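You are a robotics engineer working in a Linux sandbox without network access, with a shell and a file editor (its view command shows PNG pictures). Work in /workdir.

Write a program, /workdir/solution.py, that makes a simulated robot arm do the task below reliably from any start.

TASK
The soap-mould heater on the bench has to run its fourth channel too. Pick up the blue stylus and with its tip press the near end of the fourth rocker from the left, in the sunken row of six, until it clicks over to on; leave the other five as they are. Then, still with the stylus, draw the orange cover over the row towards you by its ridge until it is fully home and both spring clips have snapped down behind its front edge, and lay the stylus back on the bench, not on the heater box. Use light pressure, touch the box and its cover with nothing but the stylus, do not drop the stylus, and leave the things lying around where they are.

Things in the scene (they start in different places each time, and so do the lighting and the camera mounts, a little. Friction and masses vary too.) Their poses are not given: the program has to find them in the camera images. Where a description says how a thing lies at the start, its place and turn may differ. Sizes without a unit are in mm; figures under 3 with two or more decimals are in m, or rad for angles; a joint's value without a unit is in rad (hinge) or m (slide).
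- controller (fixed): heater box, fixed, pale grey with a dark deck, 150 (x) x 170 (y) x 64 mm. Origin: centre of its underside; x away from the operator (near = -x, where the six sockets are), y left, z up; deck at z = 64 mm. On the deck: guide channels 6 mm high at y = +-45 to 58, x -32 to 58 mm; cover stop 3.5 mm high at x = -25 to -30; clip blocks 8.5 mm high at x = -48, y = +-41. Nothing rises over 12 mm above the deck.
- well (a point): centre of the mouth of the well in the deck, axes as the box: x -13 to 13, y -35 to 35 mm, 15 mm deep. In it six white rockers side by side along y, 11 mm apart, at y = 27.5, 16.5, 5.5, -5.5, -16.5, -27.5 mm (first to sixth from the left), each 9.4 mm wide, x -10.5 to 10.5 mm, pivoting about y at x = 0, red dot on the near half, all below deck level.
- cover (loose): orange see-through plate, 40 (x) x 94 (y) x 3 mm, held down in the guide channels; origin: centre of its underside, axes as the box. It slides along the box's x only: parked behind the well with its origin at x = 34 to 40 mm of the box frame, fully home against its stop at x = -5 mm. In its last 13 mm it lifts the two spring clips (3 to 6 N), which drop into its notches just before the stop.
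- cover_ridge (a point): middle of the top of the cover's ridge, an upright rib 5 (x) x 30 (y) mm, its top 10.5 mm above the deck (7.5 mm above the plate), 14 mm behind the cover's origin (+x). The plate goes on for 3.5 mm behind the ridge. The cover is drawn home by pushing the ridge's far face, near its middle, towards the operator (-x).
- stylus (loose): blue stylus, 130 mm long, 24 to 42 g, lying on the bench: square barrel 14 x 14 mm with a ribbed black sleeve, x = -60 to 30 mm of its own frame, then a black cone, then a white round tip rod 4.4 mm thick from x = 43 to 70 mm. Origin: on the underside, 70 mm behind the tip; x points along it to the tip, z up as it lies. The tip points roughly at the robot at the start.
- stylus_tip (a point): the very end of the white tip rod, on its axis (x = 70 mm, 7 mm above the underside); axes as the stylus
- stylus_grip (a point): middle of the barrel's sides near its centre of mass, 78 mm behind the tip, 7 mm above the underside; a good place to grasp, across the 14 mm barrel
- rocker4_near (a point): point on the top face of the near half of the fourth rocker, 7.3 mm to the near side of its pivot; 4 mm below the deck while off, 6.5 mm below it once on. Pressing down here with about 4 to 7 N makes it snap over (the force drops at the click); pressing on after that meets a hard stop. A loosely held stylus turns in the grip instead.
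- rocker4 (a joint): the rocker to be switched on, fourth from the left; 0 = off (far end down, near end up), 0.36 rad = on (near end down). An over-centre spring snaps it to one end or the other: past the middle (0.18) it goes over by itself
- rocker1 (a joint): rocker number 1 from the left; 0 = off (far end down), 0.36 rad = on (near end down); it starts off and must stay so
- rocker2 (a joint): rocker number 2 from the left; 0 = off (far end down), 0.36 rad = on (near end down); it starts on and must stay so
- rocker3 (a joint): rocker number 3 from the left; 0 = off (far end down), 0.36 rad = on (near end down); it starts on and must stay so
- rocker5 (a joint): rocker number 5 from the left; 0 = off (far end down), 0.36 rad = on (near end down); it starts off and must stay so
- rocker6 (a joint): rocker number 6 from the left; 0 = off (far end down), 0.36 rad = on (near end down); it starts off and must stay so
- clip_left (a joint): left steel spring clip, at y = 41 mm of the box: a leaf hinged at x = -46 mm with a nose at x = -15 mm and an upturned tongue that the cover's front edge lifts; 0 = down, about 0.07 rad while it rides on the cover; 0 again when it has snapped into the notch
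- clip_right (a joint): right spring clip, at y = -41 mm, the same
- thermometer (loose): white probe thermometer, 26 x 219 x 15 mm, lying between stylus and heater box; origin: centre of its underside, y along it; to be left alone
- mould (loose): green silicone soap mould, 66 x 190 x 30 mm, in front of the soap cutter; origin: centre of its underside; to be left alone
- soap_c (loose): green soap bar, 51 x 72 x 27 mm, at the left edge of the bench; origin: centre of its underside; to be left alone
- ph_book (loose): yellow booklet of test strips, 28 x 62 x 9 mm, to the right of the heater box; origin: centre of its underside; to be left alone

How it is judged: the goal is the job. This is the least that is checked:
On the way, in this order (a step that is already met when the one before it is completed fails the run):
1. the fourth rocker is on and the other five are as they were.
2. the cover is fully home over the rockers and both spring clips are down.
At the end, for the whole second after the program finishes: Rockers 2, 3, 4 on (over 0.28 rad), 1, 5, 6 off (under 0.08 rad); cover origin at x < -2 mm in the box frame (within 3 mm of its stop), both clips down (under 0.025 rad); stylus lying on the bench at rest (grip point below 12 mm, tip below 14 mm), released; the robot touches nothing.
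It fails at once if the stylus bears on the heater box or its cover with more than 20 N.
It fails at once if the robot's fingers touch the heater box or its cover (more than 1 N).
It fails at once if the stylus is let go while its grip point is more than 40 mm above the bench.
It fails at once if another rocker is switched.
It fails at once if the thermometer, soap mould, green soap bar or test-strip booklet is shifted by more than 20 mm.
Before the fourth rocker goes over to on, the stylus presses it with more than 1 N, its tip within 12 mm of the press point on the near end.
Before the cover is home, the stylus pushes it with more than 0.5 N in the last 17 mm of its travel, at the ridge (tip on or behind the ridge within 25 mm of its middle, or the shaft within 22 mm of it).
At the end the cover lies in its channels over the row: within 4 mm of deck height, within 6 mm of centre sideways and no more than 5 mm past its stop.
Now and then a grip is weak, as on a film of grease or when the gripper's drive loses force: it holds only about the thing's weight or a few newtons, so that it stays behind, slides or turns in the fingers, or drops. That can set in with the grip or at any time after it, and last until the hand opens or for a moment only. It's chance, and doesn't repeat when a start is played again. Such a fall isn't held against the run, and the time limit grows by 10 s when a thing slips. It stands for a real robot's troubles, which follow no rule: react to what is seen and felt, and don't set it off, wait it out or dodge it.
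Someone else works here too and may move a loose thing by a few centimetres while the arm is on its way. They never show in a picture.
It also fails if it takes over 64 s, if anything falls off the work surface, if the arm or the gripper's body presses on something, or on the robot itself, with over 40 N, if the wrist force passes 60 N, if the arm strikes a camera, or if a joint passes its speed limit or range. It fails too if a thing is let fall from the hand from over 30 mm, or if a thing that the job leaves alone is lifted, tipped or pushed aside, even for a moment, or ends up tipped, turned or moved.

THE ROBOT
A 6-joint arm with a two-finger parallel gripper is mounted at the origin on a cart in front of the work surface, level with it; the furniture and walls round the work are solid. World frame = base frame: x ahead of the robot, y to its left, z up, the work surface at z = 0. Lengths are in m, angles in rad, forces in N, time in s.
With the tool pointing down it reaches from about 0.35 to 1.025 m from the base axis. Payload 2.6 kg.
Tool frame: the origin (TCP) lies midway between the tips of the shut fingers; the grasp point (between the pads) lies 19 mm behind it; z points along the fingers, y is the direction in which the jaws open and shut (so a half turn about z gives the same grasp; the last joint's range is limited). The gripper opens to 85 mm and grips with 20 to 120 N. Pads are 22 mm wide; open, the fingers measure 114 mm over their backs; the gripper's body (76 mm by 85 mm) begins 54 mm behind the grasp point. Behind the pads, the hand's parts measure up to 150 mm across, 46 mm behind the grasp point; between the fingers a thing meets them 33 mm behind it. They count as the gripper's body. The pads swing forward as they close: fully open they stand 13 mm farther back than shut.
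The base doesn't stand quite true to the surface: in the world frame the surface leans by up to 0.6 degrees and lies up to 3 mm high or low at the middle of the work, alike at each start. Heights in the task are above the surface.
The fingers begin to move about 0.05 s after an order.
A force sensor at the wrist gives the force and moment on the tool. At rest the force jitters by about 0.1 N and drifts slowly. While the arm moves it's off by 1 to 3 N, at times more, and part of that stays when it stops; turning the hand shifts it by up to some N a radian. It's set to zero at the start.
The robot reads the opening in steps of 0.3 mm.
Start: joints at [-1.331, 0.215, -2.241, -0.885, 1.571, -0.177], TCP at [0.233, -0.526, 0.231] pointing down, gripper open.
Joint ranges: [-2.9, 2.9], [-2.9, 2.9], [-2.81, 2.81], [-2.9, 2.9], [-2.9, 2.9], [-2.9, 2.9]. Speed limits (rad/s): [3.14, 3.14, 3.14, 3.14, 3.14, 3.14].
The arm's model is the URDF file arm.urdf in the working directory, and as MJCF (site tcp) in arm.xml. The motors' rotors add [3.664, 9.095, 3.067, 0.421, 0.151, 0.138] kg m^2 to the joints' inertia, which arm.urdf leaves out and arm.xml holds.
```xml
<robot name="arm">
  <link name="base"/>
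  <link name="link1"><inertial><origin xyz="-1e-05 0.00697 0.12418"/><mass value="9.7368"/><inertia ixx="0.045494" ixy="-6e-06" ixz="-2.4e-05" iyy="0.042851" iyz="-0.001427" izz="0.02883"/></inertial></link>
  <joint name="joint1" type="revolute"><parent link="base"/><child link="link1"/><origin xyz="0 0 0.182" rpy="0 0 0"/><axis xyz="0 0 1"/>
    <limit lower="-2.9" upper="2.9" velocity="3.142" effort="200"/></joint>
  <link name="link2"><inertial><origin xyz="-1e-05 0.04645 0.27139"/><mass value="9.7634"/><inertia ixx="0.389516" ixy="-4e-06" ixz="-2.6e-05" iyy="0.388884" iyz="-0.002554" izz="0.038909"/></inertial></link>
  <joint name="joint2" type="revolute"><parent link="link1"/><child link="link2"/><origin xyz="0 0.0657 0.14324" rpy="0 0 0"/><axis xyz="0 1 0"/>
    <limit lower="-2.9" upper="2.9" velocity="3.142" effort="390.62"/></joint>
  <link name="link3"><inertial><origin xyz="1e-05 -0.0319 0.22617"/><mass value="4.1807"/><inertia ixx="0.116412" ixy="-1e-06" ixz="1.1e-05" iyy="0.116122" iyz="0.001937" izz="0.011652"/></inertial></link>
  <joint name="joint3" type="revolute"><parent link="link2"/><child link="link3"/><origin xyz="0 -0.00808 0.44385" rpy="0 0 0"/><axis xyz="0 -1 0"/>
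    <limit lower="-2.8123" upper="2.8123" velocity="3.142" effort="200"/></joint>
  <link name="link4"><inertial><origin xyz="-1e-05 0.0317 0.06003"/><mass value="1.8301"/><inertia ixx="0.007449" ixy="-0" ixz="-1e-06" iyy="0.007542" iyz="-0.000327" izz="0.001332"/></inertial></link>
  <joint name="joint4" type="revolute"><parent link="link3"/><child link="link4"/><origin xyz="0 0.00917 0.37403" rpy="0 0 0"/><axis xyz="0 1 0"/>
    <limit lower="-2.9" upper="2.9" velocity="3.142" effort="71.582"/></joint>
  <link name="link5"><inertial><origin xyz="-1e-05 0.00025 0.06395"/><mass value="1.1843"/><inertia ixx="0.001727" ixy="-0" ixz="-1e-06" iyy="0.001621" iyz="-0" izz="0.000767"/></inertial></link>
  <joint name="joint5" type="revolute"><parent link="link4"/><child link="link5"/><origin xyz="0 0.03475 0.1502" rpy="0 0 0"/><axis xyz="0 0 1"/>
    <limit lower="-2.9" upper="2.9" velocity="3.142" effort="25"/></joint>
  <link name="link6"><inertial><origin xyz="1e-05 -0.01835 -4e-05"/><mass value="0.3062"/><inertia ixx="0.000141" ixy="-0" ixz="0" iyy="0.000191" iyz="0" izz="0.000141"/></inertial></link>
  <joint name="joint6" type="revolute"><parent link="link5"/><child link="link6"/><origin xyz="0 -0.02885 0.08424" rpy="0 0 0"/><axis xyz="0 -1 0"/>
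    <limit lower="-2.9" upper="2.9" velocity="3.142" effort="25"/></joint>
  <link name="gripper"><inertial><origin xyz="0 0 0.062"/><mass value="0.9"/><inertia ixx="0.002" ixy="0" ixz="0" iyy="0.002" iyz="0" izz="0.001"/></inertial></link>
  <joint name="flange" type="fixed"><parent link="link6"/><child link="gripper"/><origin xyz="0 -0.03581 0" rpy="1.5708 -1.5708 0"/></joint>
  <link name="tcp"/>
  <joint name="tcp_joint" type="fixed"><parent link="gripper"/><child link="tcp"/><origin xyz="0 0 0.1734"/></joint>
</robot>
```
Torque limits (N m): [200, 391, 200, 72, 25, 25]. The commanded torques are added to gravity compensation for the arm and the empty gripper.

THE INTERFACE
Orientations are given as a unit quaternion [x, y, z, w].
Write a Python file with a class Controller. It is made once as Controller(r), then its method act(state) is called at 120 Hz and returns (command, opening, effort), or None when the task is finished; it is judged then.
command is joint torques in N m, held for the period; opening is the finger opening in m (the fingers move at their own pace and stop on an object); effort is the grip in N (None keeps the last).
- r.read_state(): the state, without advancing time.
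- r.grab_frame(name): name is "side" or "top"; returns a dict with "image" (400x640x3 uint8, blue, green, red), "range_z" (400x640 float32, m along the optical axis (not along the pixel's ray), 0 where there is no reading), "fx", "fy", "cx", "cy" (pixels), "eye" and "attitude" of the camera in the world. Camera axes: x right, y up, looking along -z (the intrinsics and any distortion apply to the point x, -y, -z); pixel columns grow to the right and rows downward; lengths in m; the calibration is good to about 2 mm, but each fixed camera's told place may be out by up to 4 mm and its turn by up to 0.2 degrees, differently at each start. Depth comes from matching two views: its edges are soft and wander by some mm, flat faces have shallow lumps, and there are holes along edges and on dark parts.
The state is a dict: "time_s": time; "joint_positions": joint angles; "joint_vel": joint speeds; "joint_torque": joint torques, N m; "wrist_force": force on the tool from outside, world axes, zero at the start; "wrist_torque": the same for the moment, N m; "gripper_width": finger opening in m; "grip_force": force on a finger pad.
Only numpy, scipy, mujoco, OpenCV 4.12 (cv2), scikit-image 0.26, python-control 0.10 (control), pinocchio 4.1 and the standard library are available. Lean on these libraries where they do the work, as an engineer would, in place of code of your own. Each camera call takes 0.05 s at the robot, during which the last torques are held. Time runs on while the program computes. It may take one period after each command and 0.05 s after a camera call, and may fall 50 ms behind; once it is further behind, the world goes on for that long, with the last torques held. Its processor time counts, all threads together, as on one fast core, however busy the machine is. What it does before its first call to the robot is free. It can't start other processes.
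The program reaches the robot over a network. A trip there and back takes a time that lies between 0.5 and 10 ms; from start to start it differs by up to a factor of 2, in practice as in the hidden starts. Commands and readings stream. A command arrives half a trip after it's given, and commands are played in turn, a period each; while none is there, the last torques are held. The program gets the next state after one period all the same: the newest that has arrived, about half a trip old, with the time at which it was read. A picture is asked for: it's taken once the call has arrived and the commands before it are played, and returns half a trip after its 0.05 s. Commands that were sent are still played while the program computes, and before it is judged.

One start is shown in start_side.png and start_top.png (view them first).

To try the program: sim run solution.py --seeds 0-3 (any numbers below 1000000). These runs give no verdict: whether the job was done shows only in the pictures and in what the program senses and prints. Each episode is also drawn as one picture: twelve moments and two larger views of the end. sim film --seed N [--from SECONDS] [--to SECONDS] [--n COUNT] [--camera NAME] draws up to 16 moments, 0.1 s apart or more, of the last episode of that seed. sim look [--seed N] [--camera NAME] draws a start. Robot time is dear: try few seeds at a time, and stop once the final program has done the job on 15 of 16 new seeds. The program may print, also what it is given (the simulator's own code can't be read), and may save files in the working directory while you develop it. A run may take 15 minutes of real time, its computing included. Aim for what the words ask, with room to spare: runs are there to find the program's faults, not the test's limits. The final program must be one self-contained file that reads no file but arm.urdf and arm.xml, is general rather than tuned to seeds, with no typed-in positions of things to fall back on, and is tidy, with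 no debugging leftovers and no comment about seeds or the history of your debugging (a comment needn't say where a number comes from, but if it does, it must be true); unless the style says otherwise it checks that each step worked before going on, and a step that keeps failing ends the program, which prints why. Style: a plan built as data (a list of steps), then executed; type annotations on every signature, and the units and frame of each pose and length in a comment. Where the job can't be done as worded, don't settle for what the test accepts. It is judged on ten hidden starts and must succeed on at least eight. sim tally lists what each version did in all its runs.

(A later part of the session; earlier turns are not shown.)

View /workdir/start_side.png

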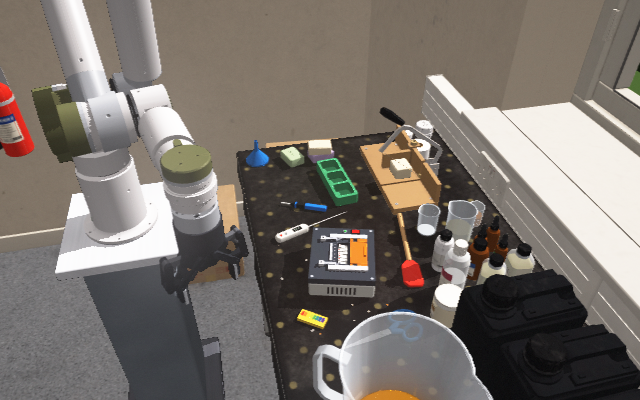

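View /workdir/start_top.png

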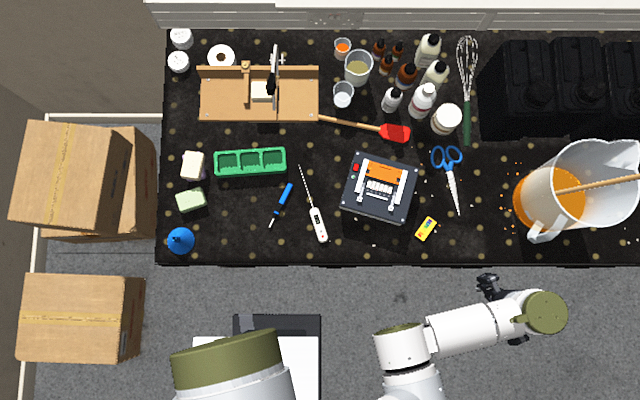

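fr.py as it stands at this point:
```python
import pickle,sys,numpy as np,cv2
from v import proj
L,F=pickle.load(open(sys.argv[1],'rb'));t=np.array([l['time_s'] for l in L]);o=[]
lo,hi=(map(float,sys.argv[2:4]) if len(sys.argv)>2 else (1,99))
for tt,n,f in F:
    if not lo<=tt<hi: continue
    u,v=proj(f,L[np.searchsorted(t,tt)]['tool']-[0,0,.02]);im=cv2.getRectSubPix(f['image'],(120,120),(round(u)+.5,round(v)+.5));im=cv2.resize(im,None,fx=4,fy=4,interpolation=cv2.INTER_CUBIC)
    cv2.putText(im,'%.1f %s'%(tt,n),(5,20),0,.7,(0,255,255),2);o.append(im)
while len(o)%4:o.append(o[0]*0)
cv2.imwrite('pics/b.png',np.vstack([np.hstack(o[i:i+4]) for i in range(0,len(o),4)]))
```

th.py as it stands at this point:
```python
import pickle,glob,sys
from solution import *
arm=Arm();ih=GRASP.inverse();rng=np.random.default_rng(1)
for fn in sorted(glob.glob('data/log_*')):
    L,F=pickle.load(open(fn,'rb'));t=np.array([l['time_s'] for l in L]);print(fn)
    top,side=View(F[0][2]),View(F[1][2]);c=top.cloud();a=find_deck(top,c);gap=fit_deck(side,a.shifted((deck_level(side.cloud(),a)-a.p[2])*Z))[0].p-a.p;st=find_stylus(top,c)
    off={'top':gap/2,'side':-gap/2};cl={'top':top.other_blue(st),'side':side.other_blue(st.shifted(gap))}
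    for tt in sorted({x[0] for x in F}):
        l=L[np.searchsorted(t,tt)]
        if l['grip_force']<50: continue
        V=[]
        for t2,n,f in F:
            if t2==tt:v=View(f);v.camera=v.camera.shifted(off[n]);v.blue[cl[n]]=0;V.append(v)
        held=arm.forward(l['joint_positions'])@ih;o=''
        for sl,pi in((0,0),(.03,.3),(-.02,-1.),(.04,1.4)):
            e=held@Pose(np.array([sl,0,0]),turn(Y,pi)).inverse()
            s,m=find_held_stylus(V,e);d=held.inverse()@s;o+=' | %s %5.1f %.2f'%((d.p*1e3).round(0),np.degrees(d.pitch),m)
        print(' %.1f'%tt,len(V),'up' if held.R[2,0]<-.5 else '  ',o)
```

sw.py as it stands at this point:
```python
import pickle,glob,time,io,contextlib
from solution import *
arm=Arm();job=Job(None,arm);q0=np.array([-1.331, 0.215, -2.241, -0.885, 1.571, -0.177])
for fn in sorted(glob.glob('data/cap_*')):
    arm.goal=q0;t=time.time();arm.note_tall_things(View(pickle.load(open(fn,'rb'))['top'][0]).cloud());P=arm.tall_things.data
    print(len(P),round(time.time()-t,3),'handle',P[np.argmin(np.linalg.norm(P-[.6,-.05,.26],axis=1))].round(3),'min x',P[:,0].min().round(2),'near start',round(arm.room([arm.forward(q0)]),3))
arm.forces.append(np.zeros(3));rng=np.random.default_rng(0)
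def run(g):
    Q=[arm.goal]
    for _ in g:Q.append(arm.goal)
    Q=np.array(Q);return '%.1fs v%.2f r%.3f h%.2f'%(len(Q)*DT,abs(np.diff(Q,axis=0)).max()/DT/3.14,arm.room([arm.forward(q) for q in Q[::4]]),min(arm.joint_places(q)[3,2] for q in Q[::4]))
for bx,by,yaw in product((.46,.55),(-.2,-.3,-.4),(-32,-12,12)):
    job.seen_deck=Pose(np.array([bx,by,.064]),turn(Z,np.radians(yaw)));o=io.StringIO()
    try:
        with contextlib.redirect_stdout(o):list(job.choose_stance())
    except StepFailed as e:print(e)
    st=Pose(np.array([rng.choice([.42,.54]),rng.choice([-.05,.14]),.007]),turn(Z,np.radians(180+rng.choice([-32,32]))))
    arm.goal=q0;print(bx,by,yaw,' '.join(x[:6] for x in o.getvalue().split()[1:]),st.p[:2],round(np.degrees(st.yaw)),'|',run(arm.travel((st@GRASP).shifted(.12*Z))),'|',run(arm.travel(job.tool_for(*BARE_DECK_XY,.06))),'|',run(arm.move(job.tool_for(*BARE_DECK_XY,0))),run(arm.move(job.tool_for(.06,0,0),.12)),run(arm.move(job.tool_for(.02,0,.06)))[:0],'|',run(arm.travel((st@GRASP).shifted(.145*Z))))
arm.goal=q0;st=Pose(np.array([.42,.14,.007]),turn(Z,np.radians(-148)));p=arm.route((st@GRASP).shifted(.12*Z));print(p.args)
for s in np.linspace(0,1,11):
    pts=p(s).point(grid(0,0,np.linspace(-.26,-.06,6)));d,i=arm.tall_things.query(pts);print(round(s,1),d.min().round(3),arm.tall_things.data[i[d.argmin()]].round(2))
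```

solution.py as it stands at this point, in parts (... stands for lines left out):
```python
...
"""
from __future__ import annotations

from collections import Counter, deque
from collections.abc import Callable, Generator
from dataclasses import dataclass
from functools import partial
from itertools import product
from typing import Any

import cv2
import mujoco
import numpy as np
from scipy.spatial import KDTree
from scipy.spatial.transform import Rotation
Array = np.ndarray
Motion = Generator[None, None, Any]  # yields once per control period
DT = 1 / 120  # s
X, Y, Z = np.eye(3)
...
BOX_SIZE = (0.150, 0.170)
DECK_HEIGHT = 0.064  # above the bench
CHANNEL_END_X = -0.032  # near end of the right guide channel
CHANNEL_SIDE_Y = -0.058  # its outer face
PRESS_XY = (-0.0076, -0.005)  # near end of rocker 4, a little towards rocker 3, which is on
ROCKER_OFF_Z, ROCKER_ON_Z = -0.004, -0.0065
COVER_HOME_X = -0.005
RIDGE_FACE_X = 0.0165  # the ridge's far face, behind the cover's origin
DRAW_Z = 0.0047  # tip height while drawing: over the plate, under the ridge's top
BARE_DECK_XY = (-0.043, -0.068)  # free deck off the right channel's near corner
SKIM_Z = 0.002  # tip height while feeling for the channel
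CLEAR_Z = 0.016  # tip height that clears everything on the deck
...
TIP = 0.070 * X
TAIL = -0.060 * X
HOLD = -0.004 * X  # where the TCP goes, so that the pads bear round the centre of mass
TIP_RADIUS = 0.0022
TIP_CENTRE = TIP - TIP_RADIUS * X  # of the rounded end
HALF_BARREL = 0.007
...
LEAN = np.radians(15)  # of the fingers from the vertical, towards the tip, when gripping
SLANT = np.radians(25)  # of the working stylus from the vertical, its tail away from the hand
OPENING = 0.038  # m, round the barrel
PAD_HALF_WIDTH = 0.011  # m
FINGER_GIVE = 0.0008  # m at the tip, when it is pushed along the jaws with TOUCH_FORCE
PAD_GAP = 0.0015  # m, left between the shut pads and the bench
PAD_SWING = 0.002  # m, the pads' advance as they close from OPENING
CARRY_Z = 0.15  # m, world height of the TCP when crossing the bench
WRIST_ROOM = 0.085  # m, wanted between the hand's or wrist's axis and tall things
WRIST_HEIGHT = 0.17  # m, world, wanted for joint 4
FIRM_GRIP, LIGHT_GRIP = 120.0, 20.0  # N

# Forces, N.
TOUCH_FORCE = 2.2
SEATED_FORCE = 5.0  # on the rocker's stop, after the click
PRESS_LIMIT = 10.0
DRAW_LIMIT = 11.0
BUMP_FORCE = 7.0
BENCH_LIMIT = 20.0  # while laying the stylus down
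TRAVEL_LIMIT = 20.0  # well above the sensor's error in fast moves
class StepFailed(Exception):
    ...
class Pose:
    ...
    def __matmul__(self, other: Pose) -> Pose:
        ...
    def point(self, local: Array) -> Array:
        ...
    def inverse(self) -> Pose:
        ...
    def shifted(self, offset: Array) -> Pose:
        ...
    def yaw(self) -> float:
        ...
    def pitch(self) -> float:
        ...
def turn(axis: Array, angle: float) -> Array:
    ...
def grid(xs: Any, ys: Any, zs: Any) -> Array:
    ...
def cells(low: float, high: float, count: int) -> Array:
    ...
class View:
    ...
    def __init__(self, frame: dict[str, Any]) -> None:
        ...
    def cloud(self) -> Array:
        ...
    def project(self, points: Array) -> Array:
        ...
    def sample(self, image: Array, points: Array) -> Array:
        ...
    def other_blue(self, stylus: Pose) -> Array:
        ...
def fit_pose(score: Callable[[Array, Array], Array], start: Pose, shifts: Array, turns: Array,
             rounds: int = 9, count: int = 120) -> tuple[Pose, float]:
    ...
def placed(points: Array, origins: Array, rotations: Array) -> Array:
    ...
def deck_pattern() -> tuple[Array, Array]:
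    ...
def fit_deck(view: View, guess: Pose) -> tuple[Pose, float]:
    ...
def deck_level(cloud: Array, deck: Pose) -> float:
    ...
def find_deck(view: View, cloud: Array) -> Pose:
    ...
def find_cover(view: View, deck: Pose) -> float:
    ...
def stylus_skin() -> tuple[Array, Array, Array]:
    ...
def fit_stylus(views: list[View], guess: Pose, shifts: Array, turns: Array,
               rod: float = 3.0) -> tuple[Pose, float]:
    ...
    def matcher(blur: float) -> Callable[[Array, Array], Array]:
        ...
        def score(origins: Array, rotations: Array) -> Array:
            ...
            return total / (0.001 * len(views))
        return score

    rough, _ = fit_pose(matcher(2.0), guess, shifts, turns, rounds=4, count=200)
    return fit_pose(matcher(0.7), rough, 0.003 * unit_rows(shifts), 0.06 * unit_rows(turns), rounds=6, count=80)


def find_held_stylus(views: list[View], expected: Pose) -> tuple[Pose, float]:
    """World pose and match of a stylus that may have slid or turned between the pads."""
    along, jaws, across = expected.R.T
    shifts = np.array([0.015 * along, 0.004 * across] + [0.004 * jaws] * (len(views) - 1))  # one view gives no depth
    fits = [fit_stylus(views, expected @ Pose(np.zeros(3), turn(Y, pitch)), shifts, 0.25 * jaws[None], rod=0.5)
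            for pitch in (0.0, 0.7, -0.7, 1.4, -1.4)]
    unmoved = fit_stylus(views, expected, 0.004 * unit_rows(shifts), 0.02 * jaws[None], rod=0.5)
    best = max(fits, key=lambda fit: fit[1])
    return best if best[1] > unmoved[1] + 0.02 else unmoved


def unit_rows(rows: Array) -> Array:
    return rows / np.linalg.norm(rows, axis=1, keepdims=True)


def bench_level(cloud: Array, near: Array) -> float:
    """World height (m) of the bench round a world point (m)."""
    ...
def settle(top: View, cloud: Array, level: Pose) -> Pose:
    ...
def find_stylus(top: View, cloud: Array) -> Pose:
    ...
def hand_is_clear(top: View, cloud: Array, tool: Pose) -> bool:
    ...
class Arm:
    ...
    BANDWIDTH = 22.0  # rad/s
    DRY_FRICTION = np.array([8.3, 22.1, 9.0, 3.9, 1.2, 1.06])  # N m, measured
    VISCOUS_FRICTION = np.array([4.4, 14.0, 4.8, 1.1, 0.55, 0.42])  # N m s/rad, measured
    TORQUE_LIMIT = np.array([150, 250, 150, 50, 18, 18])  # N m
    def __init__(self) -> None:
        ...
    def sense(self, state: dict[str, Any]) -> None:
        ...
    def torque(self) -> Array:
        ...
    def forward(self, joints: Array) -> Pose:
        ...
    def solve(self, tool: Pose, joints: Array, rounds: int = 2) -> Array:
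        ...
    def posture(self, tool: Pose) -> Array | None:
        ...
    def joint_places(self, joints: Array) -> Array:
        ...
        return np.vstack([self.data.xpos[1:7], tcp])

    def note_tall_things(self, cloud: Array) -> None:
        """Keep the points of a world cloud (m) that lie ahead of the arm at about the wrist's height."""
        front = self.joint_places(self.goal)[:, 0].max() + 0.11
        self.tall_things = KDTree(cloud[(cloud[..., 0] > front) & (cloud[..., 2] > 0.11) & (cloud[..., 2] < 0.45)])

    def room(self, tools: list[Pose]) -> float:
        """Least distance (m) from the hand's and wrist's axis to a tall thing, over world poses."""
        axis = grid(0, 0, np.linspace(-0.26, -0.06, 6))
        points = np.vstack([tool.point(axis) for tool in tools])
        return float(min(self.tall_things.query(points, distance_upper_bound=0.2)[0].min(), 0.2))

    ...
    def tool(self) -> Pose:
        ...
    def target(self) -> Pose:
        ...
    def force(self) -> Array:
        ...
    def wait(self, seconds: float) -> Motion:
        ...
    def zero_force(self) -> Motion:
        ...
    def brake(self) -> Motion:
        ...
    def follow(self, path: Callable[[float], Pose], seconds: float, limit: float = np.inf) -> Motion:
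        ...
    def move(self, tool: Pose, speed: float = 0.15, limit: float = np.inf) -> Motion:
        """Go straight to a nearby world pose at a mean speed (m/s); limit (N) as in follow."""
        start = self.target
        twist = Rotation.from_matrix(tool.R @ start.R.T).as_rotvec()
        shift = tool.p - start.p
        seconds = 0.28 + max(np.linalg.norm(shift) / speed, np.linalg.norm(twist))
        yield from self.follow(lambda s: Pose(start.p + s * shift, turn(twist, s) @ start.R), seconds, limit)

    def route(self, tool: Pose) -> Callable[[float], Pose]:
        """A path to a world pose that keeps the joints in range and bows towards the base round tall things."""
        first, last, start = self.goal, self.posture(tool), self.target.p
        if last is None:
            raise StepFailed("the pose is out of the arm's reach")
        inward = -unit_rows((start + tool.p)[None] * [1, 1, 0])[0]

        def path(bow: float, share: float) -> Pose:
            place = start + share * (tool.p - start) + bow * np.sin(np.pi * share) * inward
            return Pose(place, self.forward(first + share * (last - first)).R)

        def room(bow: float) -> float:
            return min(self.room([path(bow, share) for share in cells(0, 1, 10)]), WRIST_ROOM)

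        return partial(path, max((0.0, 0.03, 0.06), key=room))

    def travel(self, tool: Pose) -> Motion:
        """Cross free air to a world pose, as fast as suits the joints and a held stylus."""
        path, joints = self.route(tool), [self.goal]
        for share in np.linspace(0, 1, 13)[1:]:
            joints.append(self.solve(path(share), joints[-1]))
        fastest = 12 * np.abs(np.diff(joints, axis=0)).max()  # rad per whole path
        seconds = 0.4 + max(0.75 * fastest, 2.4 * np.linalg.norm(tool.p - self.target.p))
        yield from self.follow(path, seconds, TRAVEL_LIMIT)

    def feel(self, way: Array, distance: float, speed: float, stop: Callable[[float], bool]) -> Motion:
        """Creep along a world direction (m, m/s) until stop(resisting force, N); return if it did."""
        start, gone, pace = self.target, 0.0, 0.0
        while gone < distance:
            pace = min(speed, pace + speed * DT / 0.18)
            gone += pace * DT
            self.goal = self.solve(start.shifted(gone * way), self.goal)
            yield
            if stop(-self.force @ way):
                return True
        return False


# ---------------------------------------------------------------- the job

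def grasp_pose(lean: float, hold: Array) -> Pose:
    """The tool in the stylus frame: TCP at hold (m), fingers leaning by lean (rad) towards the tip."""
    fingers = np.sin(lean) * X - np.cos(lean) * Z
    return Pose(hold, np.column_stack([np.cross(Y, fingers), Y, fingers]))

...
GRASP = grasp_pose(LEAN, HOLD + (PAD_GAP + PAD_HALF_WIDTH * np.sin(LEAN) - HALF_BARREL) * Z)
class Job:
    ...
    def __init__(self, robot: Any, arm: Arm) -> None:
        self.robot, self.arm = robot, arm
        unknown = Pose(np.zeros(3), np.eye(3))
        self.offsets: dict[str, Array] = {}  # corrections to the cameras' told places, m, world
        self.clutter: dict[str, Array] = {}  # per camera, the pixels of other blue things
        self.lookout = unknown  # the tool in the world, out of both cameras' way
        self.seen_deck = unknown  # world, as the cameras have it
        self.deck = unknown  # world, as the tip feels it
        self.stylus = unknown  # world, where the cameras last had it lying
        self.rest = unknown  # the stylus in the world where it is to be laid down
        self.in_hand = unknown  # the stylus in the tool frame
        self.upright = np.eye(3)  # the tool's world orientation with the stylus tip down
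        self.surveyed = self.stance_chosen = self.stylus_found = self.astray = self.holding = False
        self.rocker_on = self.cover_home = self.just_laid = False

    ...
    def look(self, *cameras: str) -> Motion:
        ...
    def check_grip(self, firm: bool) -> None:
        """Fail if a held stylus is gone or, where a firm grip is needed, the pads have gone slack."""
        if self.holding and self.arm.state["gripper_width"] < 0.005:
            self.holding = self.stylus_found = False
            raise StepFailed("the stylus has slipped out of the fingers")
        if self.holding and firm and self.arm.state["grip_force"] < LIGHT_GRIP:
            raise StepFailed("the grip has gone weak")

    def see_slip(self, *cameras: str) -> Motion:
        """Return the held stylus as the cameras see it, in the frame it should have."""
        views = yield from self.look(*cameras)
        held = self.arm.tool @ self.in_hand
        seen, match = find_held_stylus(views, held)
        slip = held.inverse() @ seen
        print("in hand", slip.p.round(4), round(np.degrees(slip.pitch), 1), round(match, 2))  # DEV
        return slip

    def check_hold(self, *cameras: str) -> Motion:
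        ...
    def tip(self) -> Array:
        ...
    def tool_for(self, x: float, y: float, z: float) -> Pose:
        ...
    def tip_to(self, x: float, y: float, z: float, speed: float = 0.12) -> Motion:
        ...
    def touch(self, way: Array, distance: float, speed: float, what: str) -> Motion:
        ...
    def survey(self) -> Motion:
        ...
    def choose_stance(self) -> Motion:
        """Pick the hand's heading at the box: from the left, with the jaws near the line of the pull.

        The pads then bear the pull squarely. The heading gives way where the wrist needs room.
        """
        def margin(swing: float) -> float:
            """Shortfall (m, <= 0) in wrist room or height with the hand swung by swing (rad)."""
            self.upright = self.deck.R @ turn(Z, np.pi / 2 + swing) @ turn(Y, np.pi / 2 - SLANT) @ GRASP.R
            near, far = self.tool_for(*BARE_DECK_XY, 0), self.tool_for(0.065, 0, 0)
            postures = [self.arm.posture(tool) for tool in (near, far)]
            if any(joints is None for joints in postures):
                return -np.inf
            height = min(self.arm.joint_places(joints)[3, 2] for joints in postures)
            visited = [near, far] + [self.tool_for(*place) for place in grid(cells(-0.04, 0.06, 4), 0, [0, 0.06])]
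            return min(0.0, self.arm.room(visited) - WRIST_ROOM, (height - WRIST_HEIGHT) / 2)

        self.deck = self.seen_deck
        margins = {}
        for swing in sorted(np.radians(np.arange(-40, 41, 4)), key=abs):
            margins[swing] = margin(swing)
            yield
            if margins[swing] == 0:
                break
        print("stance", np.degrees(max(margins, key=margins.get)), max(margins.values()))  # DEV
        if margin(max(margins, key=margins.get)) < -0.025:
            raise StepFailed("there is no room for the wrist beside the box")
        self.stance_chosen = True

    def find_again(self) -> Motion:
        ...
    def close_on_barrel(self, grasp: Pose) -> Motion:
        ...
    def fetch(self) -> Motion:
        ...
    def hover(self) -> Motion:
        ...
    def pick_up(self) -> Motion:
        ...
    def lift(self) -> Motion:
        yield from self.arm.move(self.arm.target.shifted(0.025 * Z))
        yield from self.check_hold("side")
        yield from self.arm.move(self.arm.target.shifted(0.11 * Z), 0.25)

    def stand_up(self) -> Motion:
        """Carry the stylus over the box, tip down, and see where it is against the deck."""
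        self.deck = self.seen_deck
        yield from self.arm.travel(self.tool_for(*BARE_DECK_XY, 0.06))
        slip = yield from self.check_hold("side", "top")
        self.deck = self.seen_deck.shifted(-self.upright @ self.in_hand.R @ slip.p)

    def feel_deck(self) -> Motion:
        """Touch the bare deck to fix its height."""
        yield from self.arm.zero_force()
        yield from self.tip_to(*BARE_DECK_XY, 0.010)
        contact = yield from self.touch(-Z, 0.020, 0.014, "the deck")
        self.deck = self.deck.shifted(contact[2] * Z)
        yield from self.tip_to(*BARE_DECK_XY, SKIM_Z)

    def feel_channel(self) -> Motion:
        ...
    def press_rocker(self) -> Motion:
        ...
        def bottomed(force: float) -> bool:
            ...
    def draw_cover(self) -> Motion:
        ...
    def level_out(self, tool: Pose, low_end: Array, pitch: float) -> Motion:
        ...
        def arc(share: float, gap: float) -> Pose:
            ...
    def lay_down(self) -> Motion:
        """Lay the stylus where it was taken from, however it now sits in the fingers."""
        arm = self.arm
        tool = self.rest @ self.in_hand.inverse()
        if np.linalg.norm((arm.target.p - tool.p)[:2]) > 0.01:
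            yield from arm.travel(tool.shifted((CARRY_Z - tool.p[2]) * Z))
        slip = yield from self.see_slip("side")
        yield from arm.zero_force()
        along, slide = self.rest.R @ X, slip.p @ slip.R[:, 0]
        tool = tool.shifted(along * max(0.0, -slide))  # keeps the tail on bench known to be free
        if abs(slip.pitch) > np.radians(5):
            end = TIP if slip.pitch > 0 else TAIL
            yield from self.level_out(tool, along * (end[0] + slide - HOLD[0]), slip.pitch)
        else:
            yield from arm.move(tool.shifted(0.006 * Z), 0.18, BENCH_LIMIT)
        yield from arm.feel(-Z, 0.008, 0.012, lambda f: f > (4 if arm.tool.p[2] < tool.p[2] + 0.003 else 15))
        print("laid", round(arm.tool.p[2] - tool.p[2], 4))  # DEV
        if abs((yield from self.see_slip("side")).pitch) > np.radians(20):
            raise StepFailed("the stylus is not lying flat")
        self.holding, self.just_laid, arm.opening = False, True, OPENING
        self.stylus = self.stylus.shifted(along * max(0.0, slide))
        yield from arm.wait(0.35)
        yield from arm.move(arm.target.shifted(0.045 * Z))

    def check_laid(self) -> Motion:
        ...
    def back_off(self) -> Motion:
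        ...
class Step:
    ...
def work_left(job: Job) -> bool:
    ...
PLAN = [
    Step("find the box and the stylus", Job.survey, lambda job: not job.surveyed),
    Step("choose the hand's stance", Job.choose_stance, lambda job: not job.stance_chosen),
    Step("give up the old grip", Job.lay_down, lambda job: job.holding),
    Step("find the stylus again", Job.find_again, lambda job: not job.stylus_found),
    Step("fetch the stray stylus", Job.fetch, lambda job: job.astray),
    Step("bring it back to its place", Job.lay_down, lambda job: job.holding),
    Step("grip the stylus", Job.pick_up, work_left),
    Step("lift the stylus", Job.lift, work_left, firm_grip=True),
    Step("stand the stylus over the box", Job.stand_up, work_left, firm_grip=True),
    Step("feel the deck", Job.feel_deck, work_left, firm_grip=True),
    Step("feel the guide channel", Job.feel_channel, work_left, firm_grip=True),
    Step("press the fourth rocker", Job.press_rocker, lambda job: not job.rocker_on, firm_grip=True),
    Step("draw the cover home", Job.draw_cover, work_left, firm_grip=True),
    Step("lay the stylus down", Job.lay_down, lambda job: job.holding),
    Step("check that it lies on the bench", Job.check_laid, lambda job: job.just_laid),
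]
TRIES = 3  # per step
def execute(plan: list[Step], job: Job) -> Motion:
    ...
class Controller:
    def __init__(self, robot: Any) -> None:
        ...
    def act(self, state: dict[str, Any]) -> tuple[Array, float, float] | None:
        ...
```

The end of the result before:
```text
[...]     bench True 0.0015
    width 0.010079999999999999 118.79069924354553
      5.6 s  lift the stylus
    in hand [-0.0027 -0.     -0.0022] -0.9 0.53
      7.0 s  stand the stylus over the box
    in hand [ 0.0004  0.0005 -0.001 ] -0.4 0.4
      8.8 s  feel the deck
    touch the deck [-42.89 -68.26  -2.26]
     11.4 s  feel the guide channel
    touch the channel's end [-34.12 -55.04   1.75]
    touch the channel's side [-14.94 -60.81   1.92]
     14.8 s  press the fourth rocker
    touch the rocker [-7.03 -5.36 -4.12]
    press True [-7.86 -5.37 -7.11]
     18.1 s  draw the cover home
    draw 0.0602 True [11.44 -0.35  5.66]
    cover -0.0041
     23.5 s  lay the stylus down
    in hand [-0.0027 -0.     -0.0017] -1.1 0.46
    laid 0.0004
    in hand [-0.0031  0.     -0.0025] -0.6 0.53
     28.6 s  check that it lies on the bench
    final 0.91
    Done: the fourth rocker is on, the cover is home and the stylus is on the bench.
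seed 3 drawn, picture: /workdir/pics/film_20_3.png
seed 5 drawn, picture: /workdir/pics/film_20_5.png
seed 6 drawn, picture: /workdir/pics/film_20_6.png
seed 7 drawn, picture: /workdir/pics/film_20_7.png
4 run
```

```bash
cd /workdir; mkdir -p old; mv data/log_[468]???????? old/ 2>/dev/null; mv data/log_[468]????????.pkl old/; ls data; python fr.py data/log_5947322.pkl 13 25; python th.py
```

View /workdir/pics/b.png

```text
cap_1799212956339797962.pkl
cap_1799212956409463741.pkl
cap_1799212956411692123.pkl
cap_1799212956420952650.pkl
cap_1799212962448935021.pkl
cap_1799212962494524504.pkl
log_5927196.pkl
log_5947322.pkl
log_6286063.pkl
log_6306374.pkl
t1.pkl
data/log_5927196.pkl
 6.5 1     | [-1.  0. -2.]  -0.2 0.51 | [-1.  0. -2.]  -0.2 0.51 | [-1. -0. -2.]  -0.2 0.51 | [-1. -0. -2.]  -0.2 0.51
 8.9 2 up  | [ 3. -2. -0.]  -1.0 0.38 | [ 2. -2. -1.]  -0.8 0.38 | [ 3. -2. -1.]  -1.0 0.38 | [ 2. -2. -1.]  -0.9 0.38
 18.5 1 up  | [17. -0.  4.]   2.8 0.34 | [30. -0. -3.]  18.1 0.36 | [22. -0. -7.]  18.0 0.36 | [14. -0. -9.]  15.2 0.34
 23.3 1 up  | [38.  0. -2.]  20.9 0.36 | [31.  0. -6.]  24.4 0.35 | [ 24.   0. -15.]  36.0 0.33 | [ 17.   0. -13.]  24.8 0.33
 25.5 1     | [-1.  0. -2.]  -0.2 0.43 | [-0.  0. -2.]  -0.2 0.43 | [-0.  0. -2.]  -0.2 0.43 | [-0.  0. -2.]  -0.2 0.43
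 27.5 1     | [-1.  0. -4.]  -0.4 0.50 | [-1. -0. -4.]  -0.4 0.50 | [-1. -0. -4.]  -0.5 0.50 | [-1.  0. -4.]  -0.5 0.50
data/log_5947322.pkl
 6.0 1     | [ 1.  0. -4.]  -0.9 0.44 | [ 1. -0. -4.]  -0.9 0.44 | [ 1.  0. -4.]  -0.9 0.44 | [ 1.  0. -4.]  -0.9 0.44
 7.2 1     | [-0.  0. -4.]  -0.5 0.52 | [-0. -0. -4.]  -0.1 0.52 | [-0.  0. -4.]  -0.4 0.52 | [-0. -0. -4.]  -0.5 0.52
 11.4 1     | [-1. -0. -2.]  -0.8 0.49 | [-1.  0. -2.]  -0.4 0.49 | [-1.  0. -2.]  -0.5 0.49 | [-1.  0. -2.]  -0.5 0.49
 13.9 2 up  | [  8.  -0. -11.]   9.9 0.36 | [  7.  -0. -12.]  11.4 0.36 | [  7.  -0. -12.]  11.4 0.36 | [  7.  -0. -12.]  11.4 0.36
 16.2 1     | [-1.  0. -2.]  -0.4 0.48 | [-1.  0. -2.]  -0.6 0.48 | [-1. -0. -2.]  -0.5 0.48 | [-1.  0. -2.]  -0.5 0.48
 18.2 1     | [-2.  0. -2.]  -0.3 0.52 | [-2.  0. -2.]  -0.1 0.52 | [-2.  0. -2.]  -0.4 0.52 | [-2.  0. -2.]  -0.2 0.52
 22.4 1     | [-1.  0. -2.]  -0.7 0.47 | [-1. -0. -2.]  -0.7 0.47 | [-1.  0. -2.]  -0.6 0.47 | [-1.  0. -2.]  -0.7 0.47
 24.8 2 up  | [ 6.  0. -1.]  -0.8 0.38 | [ 6.  0. -1.]  -0.9 0.38 | [ 5.  0. -1.]  -0.7 0.38 | [ 6.  0. -1.]  -0.7 0.38
 34.4 1 up  | [9. 0. 1.]  -0.9 0.33 | [-69.   0.   6.] -162.7 0.33 | [ 19.   0. -12.]  23.6 0.34 | [ 19.   0. -12.]  24.1 0.34
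 39.1 1 up  | [ 13.   0. -10.]  14.3 0.36 | [ -3.   0. -19.]  22.2 0.35 | [ 17.   0. -14.]  22.5 0.37 | [ 14.   0. -15.]  22.3 0.37
 41.4 1     | [-1.  0. -2.]  -0.7 0.44 | [-1.  0. -2.]  -0.4 0.44 | [-1.  0. -2.]  -0.4 0.44 | [-1.  0. -2.]  -0.5 0.44
 43.3 1     | [-1.  0. -2.]  -0.2 0.52 | [-1.  0. -2.]  -0.3 0.52 | [-0. -0. -2.]  -0.1 0.52 | [-0.  0. -2.]  -0.3 0.52
data/log_6286063.pkl
 5.8 1     | [-4. -0.  1.]  -0.9 0.56 | [-4.  0.  1.]  -0.9 0.56 | [-4. -0.  1.]  -0.9 0.56 | [-4.  0.  1.]  -0.9 0.56
 8.2 2 up  | [ 6. -3.  1.]  -1.1 0.37 | [ 5. -3.  1.]  -1.0 0.37 | [ 5. -3.  1.]  -1.2 0.37 | [ 5. -3.  1.]  -1.0 0.37
 17.8 1 up  | [10.  0. -9.]  14.2 0.31 | [-14.   0. -30.] 104.2 0.33 | [ 35.   0. -10.] 100.3 0.33 | [ 15.  -0. -15.]  24.9 0.32
 22.6 1 up  | [  6.   0. -10.]  11.4 0.31 | [-29.   0. -31.]  20.9 0.34 | [-13.   0. -23.]  19.9 0.33 | [-14.   0. -25.]  21.5 0.33
 24.7 1     | [-4. -0.  0.]  -0.3 0.50 | [-3.  0.  0.]  -0.3 0.50 | [-3.  0.  0.]   0.5 0.50 | [-3.  0.  0.]  -0.4 0.50
 26.6 1     | [-4. -0.  0.]  -0.2 0.57 | [-4.  0.  1.]  -0.3 0.57 | [-4.  0.  1.]  -0.3 0.57 | [-4.  0.  1.]  -0.3 0.57
data/log_6306374.pkl
 6.1 1     | [-3. -0. -2.]  -0.9 0.53 | [-3. -0. -2.]  -0.9 0.53 | [-3. -0. -2.]  -0.9 0.53 | [-3. -0. -2.]  -1.1 0.53
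 8.8 2 up  | [ 0.  1. -1.]  -0.4 0.40 | [ 0.  1. -1.]  -0.4 0.40 | [ 0.  0. -1.]  -0.6 0.40 | [ 0.  0. -1.]  -0.3 0.40
 18.1 1 up  | [-0. -0. -2.]  -0.0 0.45 | [-0. -0. -1.]  -0.3 0.45 | [-1. -0. -1.]  -0.4 0.45 | [-1.  0. -1.]  -0.2 0.45
 22.9 1 up  | [ 1.  0. -1.]  -0.3 0.43 | [ 0.  0. -1.]  -0.1 0.43 | [ 0.  0. -1.]  -0.2 0.43 | [ 1.  0. -1.]  -0.2 0.43
 25.5 1     | [-3. -0. -2.]  -1.1 0.46 | [-3. -0. -2.]  -1.1 0.46 | [-3. -0. -2.]  -1.1 0.46 | [-3.  0. -2.]  -1.1 0.46
 27.5 1     | [-3.  0. -2.]  -0.6 0.53 | [-3.  0. -3.]  -0.5 0.53 | [-3.  0. -2.]  -0.5 0.53 | [-3.  0. -3.]  -0.7 0.53
```

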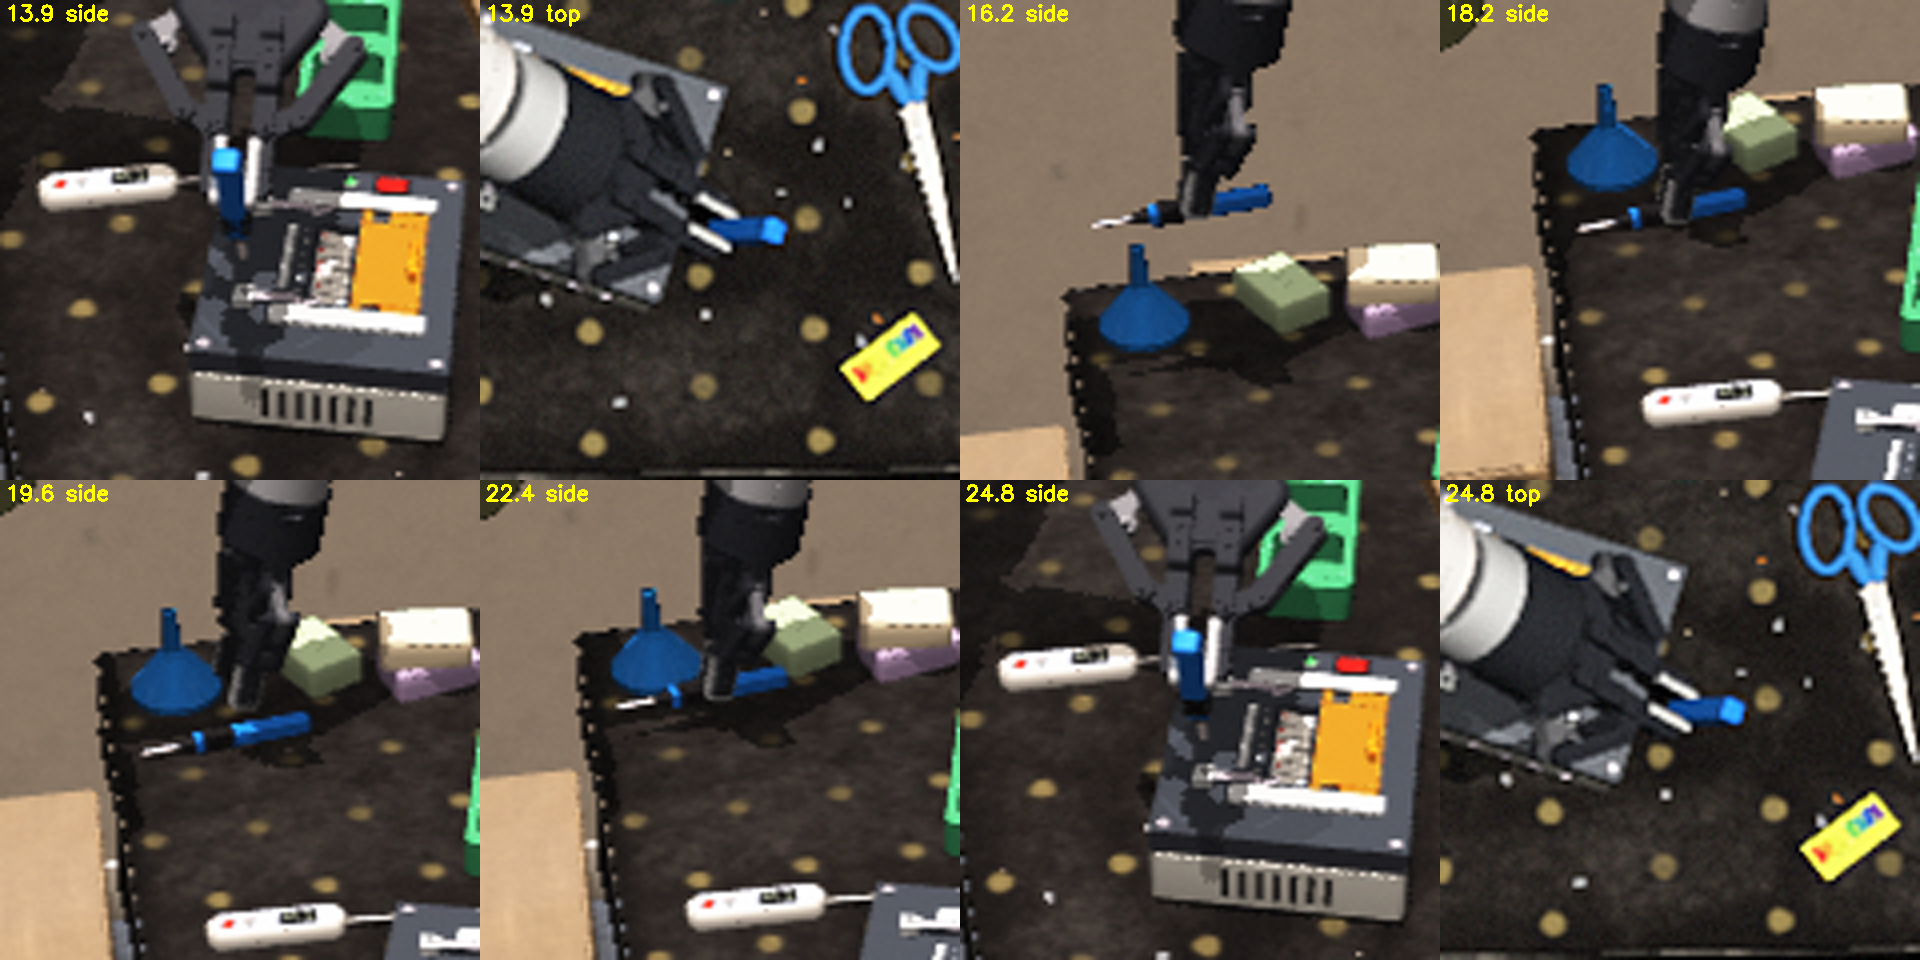

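```bash
cd /workdir; cat > ed.py <<'E'
s=open('solution.py').read()
def rep(a,b):
    global s
    assert s.count(a)==1,(s.count(a),a)
    s=s.replace(a,b)
def between(a,b,new):
    global s
    i=s.index(a);j=s.index(b,i);s=s[:i]+new+s[j:]
between("def find_held_stylus","def unit_rows",'''def find_held_stylus(view: View, expected: Pose) -> Pose:
    """World pose of a stylus that may have slid or turned between the pads, seen along the jaws."""
    along, jaws, across = expected.R.T
    fits = [fit_stylus([view], expected @ Pose(np.zeros(3), turn(Y, pitch)),
                       np.array([0.015 * along, 0.004 * across]), 0.25 * jaws[None], rod=0.5)
            for pitch in (0.0, 0.7, -0.7, 1.4, -1.4)]
    return max(fits, key=lambda fit: fit[1])[0]


''')
between("    def see_slip","    @property\n    def tip",'''    def see_slip(self) -> Motion:
        """Return the held stylus's pose, as the side camera sees it, in the frame it should have."""
        side, = yield from self.look("side")
        held = self.arm.tool @ self.in_hand
        slip = held.inverse() @ find_held_stylus(side, held)
        print("in hand", slip.p.round(4), round(np.degrees(slip.pitch), 1))  # DEV
        return slip

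''')
rep('''        yield from self.check_hold("side")
''','''        slip = yield from self.see_slip()
        if abs(slip.pitch) > np.radians(5) or np.linalg.norm(slip.p) > 0.016:
            raise StepFailed("the stylus has shifted in the fingers")
''')
between('''        slip = yield from self.check_hold("side", "top")''',"    def feel_deck",'''        views = yield from self.look("side", "top")
        held = self.arm.tool @ self.in_hand
        seen, match = fit_stylus(views, held, 0.008 * np.eye(3), np.empty((0, 3)), rod=0.5)
        print("upright", (seen.p - held.p).round(4), round(match, 2))  # DEV
        if match < 0.2 or np.linalg.norm(seen.p - held.p) > 0.018:
            raise StepFailed("the stylus has shifted in the fingers")
        self.deck = self.seen_deck.shifted(held.p - seen.p)

''')
s=s.replace('self.see_slip("side")','self.see_slip()')
between("    def room(self","    @property\n    def tool",'''    def room(self, postures: list[Array]) -> float:
        """Least distance (m, at most 0.2) from the axes of the hand and wrist to a tall thing, over postures (rad)."""
        points = []
        for joints in postures:
            hand = self.forward(joints).point(grid(0, 0, np.linspace(-0.26, -0.06, 6)))
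            points += [hand, np.linspace(self.data.xpos[4], hand[1], 6)]
        return float(min(self.tall_things.query(np.vstack(points), distance_upper_bound=0.2)[0].min(), 0.2))

    def postures_along(self, tools: list[Pose], joints: Array) -> list[Array]:
        """Joint angles (rad) for a series of neighbouring world poses, beginning near joints."""
        return list(accumulate(tools, lambda near, tool: self.solve(tool, near, rounds=3), initial=joints))

''')
between("    def route(","    def feel(",'''    def travel(self, tool: Pose) -> Motion:
        """Cross free air to a world pose, bowing the path towards the base if tall things are near."""
        first, last, start = self.goal, self.posture(tool), self.target.p
        if last is None:
            raise StepFailed("the pose is out of the arm's reach")
        inward = -unit_rows((start + tool.p)[None] * [1, 1, 0])[0]

        def path(bow: float, share: float) -> Pose:
            """The orientation comes from joint space, which keeps the wrist within its range."""
            place = start + share * (tool.p - start) + bow * np.sin(np.pi * share) * inward
            return Pose(place, self.forward(first + share * (last - first)).R)

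        for bow in (0.0, 0.03, 0.06):
            postures = self.postures_along([path(bow, k / 10) for k in range(1, 11)], first)
            yield
            if self.room(postures) >= min(WRIST_ROOM, self.room([first, last]) - 0.005):
                break
        else:
            raise StepFailed("there is no free path for the wrist")
        fastest = 10 * np.abs(np.diff(postures, axis=0)).max()  # rad per whole path
        seconds = 0.4 + max(0.75 * fastest, 2.4 * np.linalg.norm(tool.p - start))
        yield from self.follow(partial(path, bow), seconds, TRAVEL_LIMIT)

''')
between("            near, far = self.tool_for","        self.deck = self.seen_deck\n        margins",'''            first = self.arm.posture(self.tool_for(*BARE_DECK_XY, 0))
            if first is None:
                return -np.inf
            visited = [self.tool_for(*place) for place in grid(np.linspace(-0.02, 0.065, 4), 0, [0, 0.06])]
            postures = self.arm.postures_along(visited, first)
            height = min(self.arm.joint_places(joints)[3, 2] for joints in postures)
            return min(0.0, self.arm.room(postures) - WRIST_ROOM, (height - WRIST_HEIGHT) / 2)

''')
rep("import product","import accumulate, product")
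rep("WRIST_HEIGHT = 0.17","WRIST_HEIGHT = 0.15")
rep("        self.offsets: dict","        self.offsets: dict") 
open('solution.py','w').write(s)
E
python ed.py
sed -i 's/arm.room(\[arm.forward(q0)\])/arm.room([q0])/; s/arm.room(\[arm.forward(q) for q in Q\[::4\]\])/arm.room(Q[::4])/; s/product((.46,.55),(-.2,-.3,-.4),(-32,-12,12))/product((.46,.55,.6),(-.2,-.27,-.4),(-32,-15,8))/; /^arm.goal=q0;st=Pose/,$d' sw.py; python sw.py | tail -n +7
cat > th2.py <<'E'
exec(open('th.py').read().split("        held=arm")[0]+'''        held=arm.forward(l['joint_positions'])@ih
        if len(V)==2:
            for sl in (0,.02,-.02,.04):
                e=held@Pose(np.array([-sl,0,0]),np.eye(3));s,m=fit_stylus(V,e,.008*np.eye(3),np.empty((0,3)),rod=.5);print(' ',((held.inverse()@s).p*1e3).round(1),round(m,2),end='')
            print()
''')
E
python th2.py
```

```text
0.46 -0.2 -32 0.0 0.0 [0.54 0.14] -148 | 2.2s v0.48 r0.200 h0.41 | 2.2s v0.61 r0.200 h0.38 | 0.7s v0.23 r0.200 h0.32 1.3s v0.22 r0.112 h0.32  | 2.2s v0.63 r0.162 h0.40
0.46 -0.2 -15 0.0 0.0 [ 0.42 -0.05] 148 | 1.7s v0.38 r0.200 h0.41 | 1.5s v0.52 r0.200 h0.29 | 0.7s v0.22 r0.200 h0.23 1.3s v0.30 r0.143 h0.23  | 1.5s v0.56 r0.197 h0.33
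0.46 -0.2 8 -4.0 0.0 [ 0.42 -0.05] 148 | 1.7s v0.38 r0.200 h0.41 | 2.0s v0.64 r0.200 h0.21 | 0.7s v0.17 r0.200 h0.15 1.3s v0.22 r0.192 h0.15  | 1.7s v0.59 r0.200 h0.25
0.46 -0.27 -32 0.0 0.0 [0.54 0.14] -148 | 2.2s v0.48 r0.200 h0.41 | 2.0s v0.59 r0.200 h0.34 | 0.7s v0.21 r0.200 h0.28 1.3s v0.24 r0.150 h0.28  | 2.1s v0.62 r0.170 h0.37
0.46 -0.27 -15 0.0 0.0 [0.54 0.14] -148 | 2.2s v0.48 r0.200 h0.41 | 1.7s v0.60 r0.200 h0.26 | 0.7s v0.19 r0.200 h0.20 1.3s v0.26 r0.159 h0.20  | 1.8s v0.58 r0.186 h0.30
0.46 -0.27 8 -12.00 0.0 [0.54 0.14] -148 | 2.2s v0.48 r0.200 h0.41 | 2.0s v0.64 r0.200 h0.22 | 0.7s v0.17 r0.200 h0.16 1.3s v0.19 r0.177 h0.16  | 1.7s v0.60 r0.191 h0.25
0.46 -0.4 -32 0.0 0.0 [0.54 0.14] 148 | 2.2s v0.44 r0.189 h0.41 | 1.9s v0.36 r0.189 h0.29 | 0.7s v0.16 r0.200 h0.23 1.3s v0.22 r0.200 h0.23  | 1.8s v0.33 r0.168 h0.32
0.46 -0.4 -15 0.0 0.0 [0.54 0.14] 148 | 2.2s v0.44 r0.189 h0.41 | 2.0s v0.59 r0.190 h0.22 | 0.7s v0.15 r0.200 h0.16 1.3s v0.18 r0.200 h0.16  | 1.8s v0.50 r0.177 h0.25
0.46 -0.4 8 -20.0 0.0 [0.42 0.14] -148 | 2.1s v0.53 r0.200 h0.41 | 2.2s v0.62 r0.200 h0.21 | 0.7s v0.14 r0.200 h0.15 1.3s v0.13 r0.200 h0.15  | 1.8s v0.61 r0.200 h0.24
0.55 -0.2 -32 28.0 0.0 [0.42 0.14] -148 | 2.1s v0.53 r0.200 h0.41 | 1.6s v0.55 r0.200 h0.26 | 0.7s v0.18 r0.200 h0.20 1.3s v0.21 r0.093 h0.20  | 1.7s v0.57 r0.140 h0.29
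0.55 -0.2 -15 16.0 0.0 [ 0.54 -0.05] 148 | 1.8s v0.38 r0.124 h0.41 | 1.6s v0.59 r0.124 h0.24 | 0.7s v0.17 r0.200 h0.18 1.3s v0.22 r0.099 h0.18  | 1.4s v0.53 r0.129 h0.27
0.55 -0.2 8 0.0 0.0 [ 0.54 -0.05] -148 | 1.8s v0.42 r0.126 h0.40 | 1.6s v0.59 r0.126 h0.21 | 0.7s v0.16 r0.200 h0.15 1.3s v0.18 r0.111 h0.15  | 1.7s v0.60 r0.131 h0.24
0.55 -0.27 -32 0.0 0.0 [ 0.42 -0.05] 148 | 1.7s v0.38 r0.200 h0.41 | 1.6s v0.59 r0.194 h0.36 | 0.7s v0.16 r0.176 h0.30 1.3s v0.18 r0.109 h0.30  | 1.7s v0.59 r0.127 h0.39
0.55 -0.27 -15 0.0 0.0 [ 0.42 -0.05] 148 | 1.7s v0.38 r0.200 h0.41 | 1.2s v0.52 r0.200 h0.28 | 0.7s v0.16 r0.200 h0.22 1.3s v0.22 r0.091 h0.22  | 1.4s v0.55 r0.137 h0.31
0.55 -0.27 8 -8.0 0.0 [ 0.42 -0.05] 148 | 1.7s v0.38 r0.200 h0.41 | 1.6s v0.59 r0.200 h0.22 | 0.7s v0.15 r0.200 h0.16 1.3s v0.17 r0.104 h0.16  | 1.4s v0.56 r0.164 h0.25
0.55 -0.4 -32 0.0 0.0 [0.54 0.14] -148 | 2.2s v0.48 r0.200 h0.41 | 1.9s v0.55 r0.169 h0.31 | 0.7s v0.14 r0.200 h0.25 1.3s v0.19 r0.140 h0.25  | 2.0s v0.57 r0.130 h0.34
0.55 -0.4 -15 0.0 0.0 [0.42 0.14] -148 | 2.1s v0.53 r0.200 h0.41 | 1.9s v0.52 r0.200 h0.24 | 0.7s v0.14 r0.200 h0.18 1.3s v0.17 r0.139 h0.18  | 1.8s v0.50 r0.200 h0.27
0.55 -0.4 8 -16.0 0.0 [ 0.42 -0.05] -148 | 1.7s v0.44 r0.200 h0.40 | 1.8s v0.55 r0.200 h0.22 | 0.7s v0.13 r0.200 h0.16 1.3s v0.13 r0.146 h0.16  | 1.8s v0.58 r0.200 h0.24
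0.6 -0.2 -32 -40.0 0.0 [0.54 0.14] 148 | 2.2s v0.44 r0.189 h0.41 | 2.0s v0.63 r0.101 h0.41 | 0.7s v0.12 r0.131 h0.44 1.3s v0.20 r0.121 h0.44  | 2.1s v0.61 r0.085 h0.43
0.6 -0.2 -15 32.0 -0.005 [0.54 0.14] -148 | 2.2s v0.48 r0.200 h0.41 | 1.9s v0.62 r0.171 h0.20 | 0.7s v0.15 r0.200 h0.14 1.3s v0.18 r0.089 h0.14  | 1.7s v0.60 r0.120 h0.21
0.6 -0.2 8 12.000 -0.009 [0.54 0.14] -148 | 2.2s v0.48 r0.200 h0.41 | 1.9s v0.62 r0.159 h0.19 | 0.7s v0.14 r0.200 h0.13 1.3s v0.14 r0.089 h0.13  | 1.7s v0.60 r0.120 h0.21
0.6 -0.27 -32 -12.00 0.0 [0.42 0.14] 148 | 2.1s v0.48 r0.200 h0.41 | 1.6s v0.56 r0.154 h0.41 | 0.7s v0.13 r0.145 h0.36 1.3s v0.18 r0.129 h0.36  | 1.7s v0.58 r0.105 h0.43
0.6 -0.27 -15 20.0 0.0 [0.54 0.14] -148 | 2.2s v0.48 r0.200 h0.41 | 1.7s v0.60 r0.166 h0.21 | 0.7s v0.14 r0.200 h0.15 1.3s v0.17 r0.091 h0.15  | 1.5s v0.57 r0.122 h0.23
0.6 -0.27 8 4.0 -0.006 [ 0.54 -0.05] 148 | 1.8s v0.38 r0.124 h0.41 | 1.7s v0.60 r0.124 h0.20 | 0.7s v0.14 r0.200 h0.14 1.3s v0.13 r0.092 h0.14  | 1.6s v0.59 r0.129 h0.21
0.6 -0.4 -32 0.0 0.0 [ 0.42 -0.05] -148 | 1.7s v0.44 r0.200 h0.40 | 2.2s v0.61 r0.200 h0.33 | 0.7s v0.12 r0.200 h0.27 1.3s v0.18 r0.096 h0.27  | 2.3s v0.63 r0.156 h0.35
0.6 -0.4 -15 0.0 0.0 [ 0.54 -0.05] -148 | 1.8s v0.42 r0.126 h0.40 | 1.8s v0.58 r0.126 h0.25 | 0.7s v0.13 r0.198 h0.19 1.3s v0.17 r0.097 h0.19  | 1.9s v0.60 r0.126 h0.27
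0.6 -0.4 8 -12.00 0.0 [ 0.54 -0.05] -148 | 1.8s v0.42 r0.126 h0.40 | 1.7s v0.54 r0.126 h0.21 | 0.7s v0.12 r0.169 h0.15 1.3s v0.12 r0.107 h0.15  | 1.7s v0.58 r0.128 h0.23
data/log_5927196.pkl
  [ 2.4 -1.9 -0.8] 0.38  [ 2.3 -1.9 -0.7] 0.38  [ 2.4 -1.9 -0.7] 0.38  [-10.5  -2.8  -4.2] 0.28
data/log_5947322.pkl
  [ 4.6  0.6 -1.3] 0.35  [ 4.7  0.6 -1.5] 0.35  [ 4.5  0.6 -1.4] 0.35  [-10.    2.6   4.9] 0.24
  [ 5.3  0.5 -1.7] 0.38  [ 4.8  0.6 -1.5] 0.38  [ 5.   0.5 -1.5] 0.38  [-7.6  2.5  4.5] 0.24
data/log_6286063.pkl
  [ 4.8 -2.6  0.9] 0.37  [ 4.9 -2.6  0.6] 0.37  [ 4.9 -2.6  0.9] 0.37  [-6.8 -3.2 -3. ] 0.28
data/log_6306374.pkl
  [ 0.3  0.5 -1.3] 0.4  [ 0.2  0.5 -1.4] 0.4  [ 0.3  0.5 -1.4] 0.4  [-6.5  0.8 -0.7] 0.36
```

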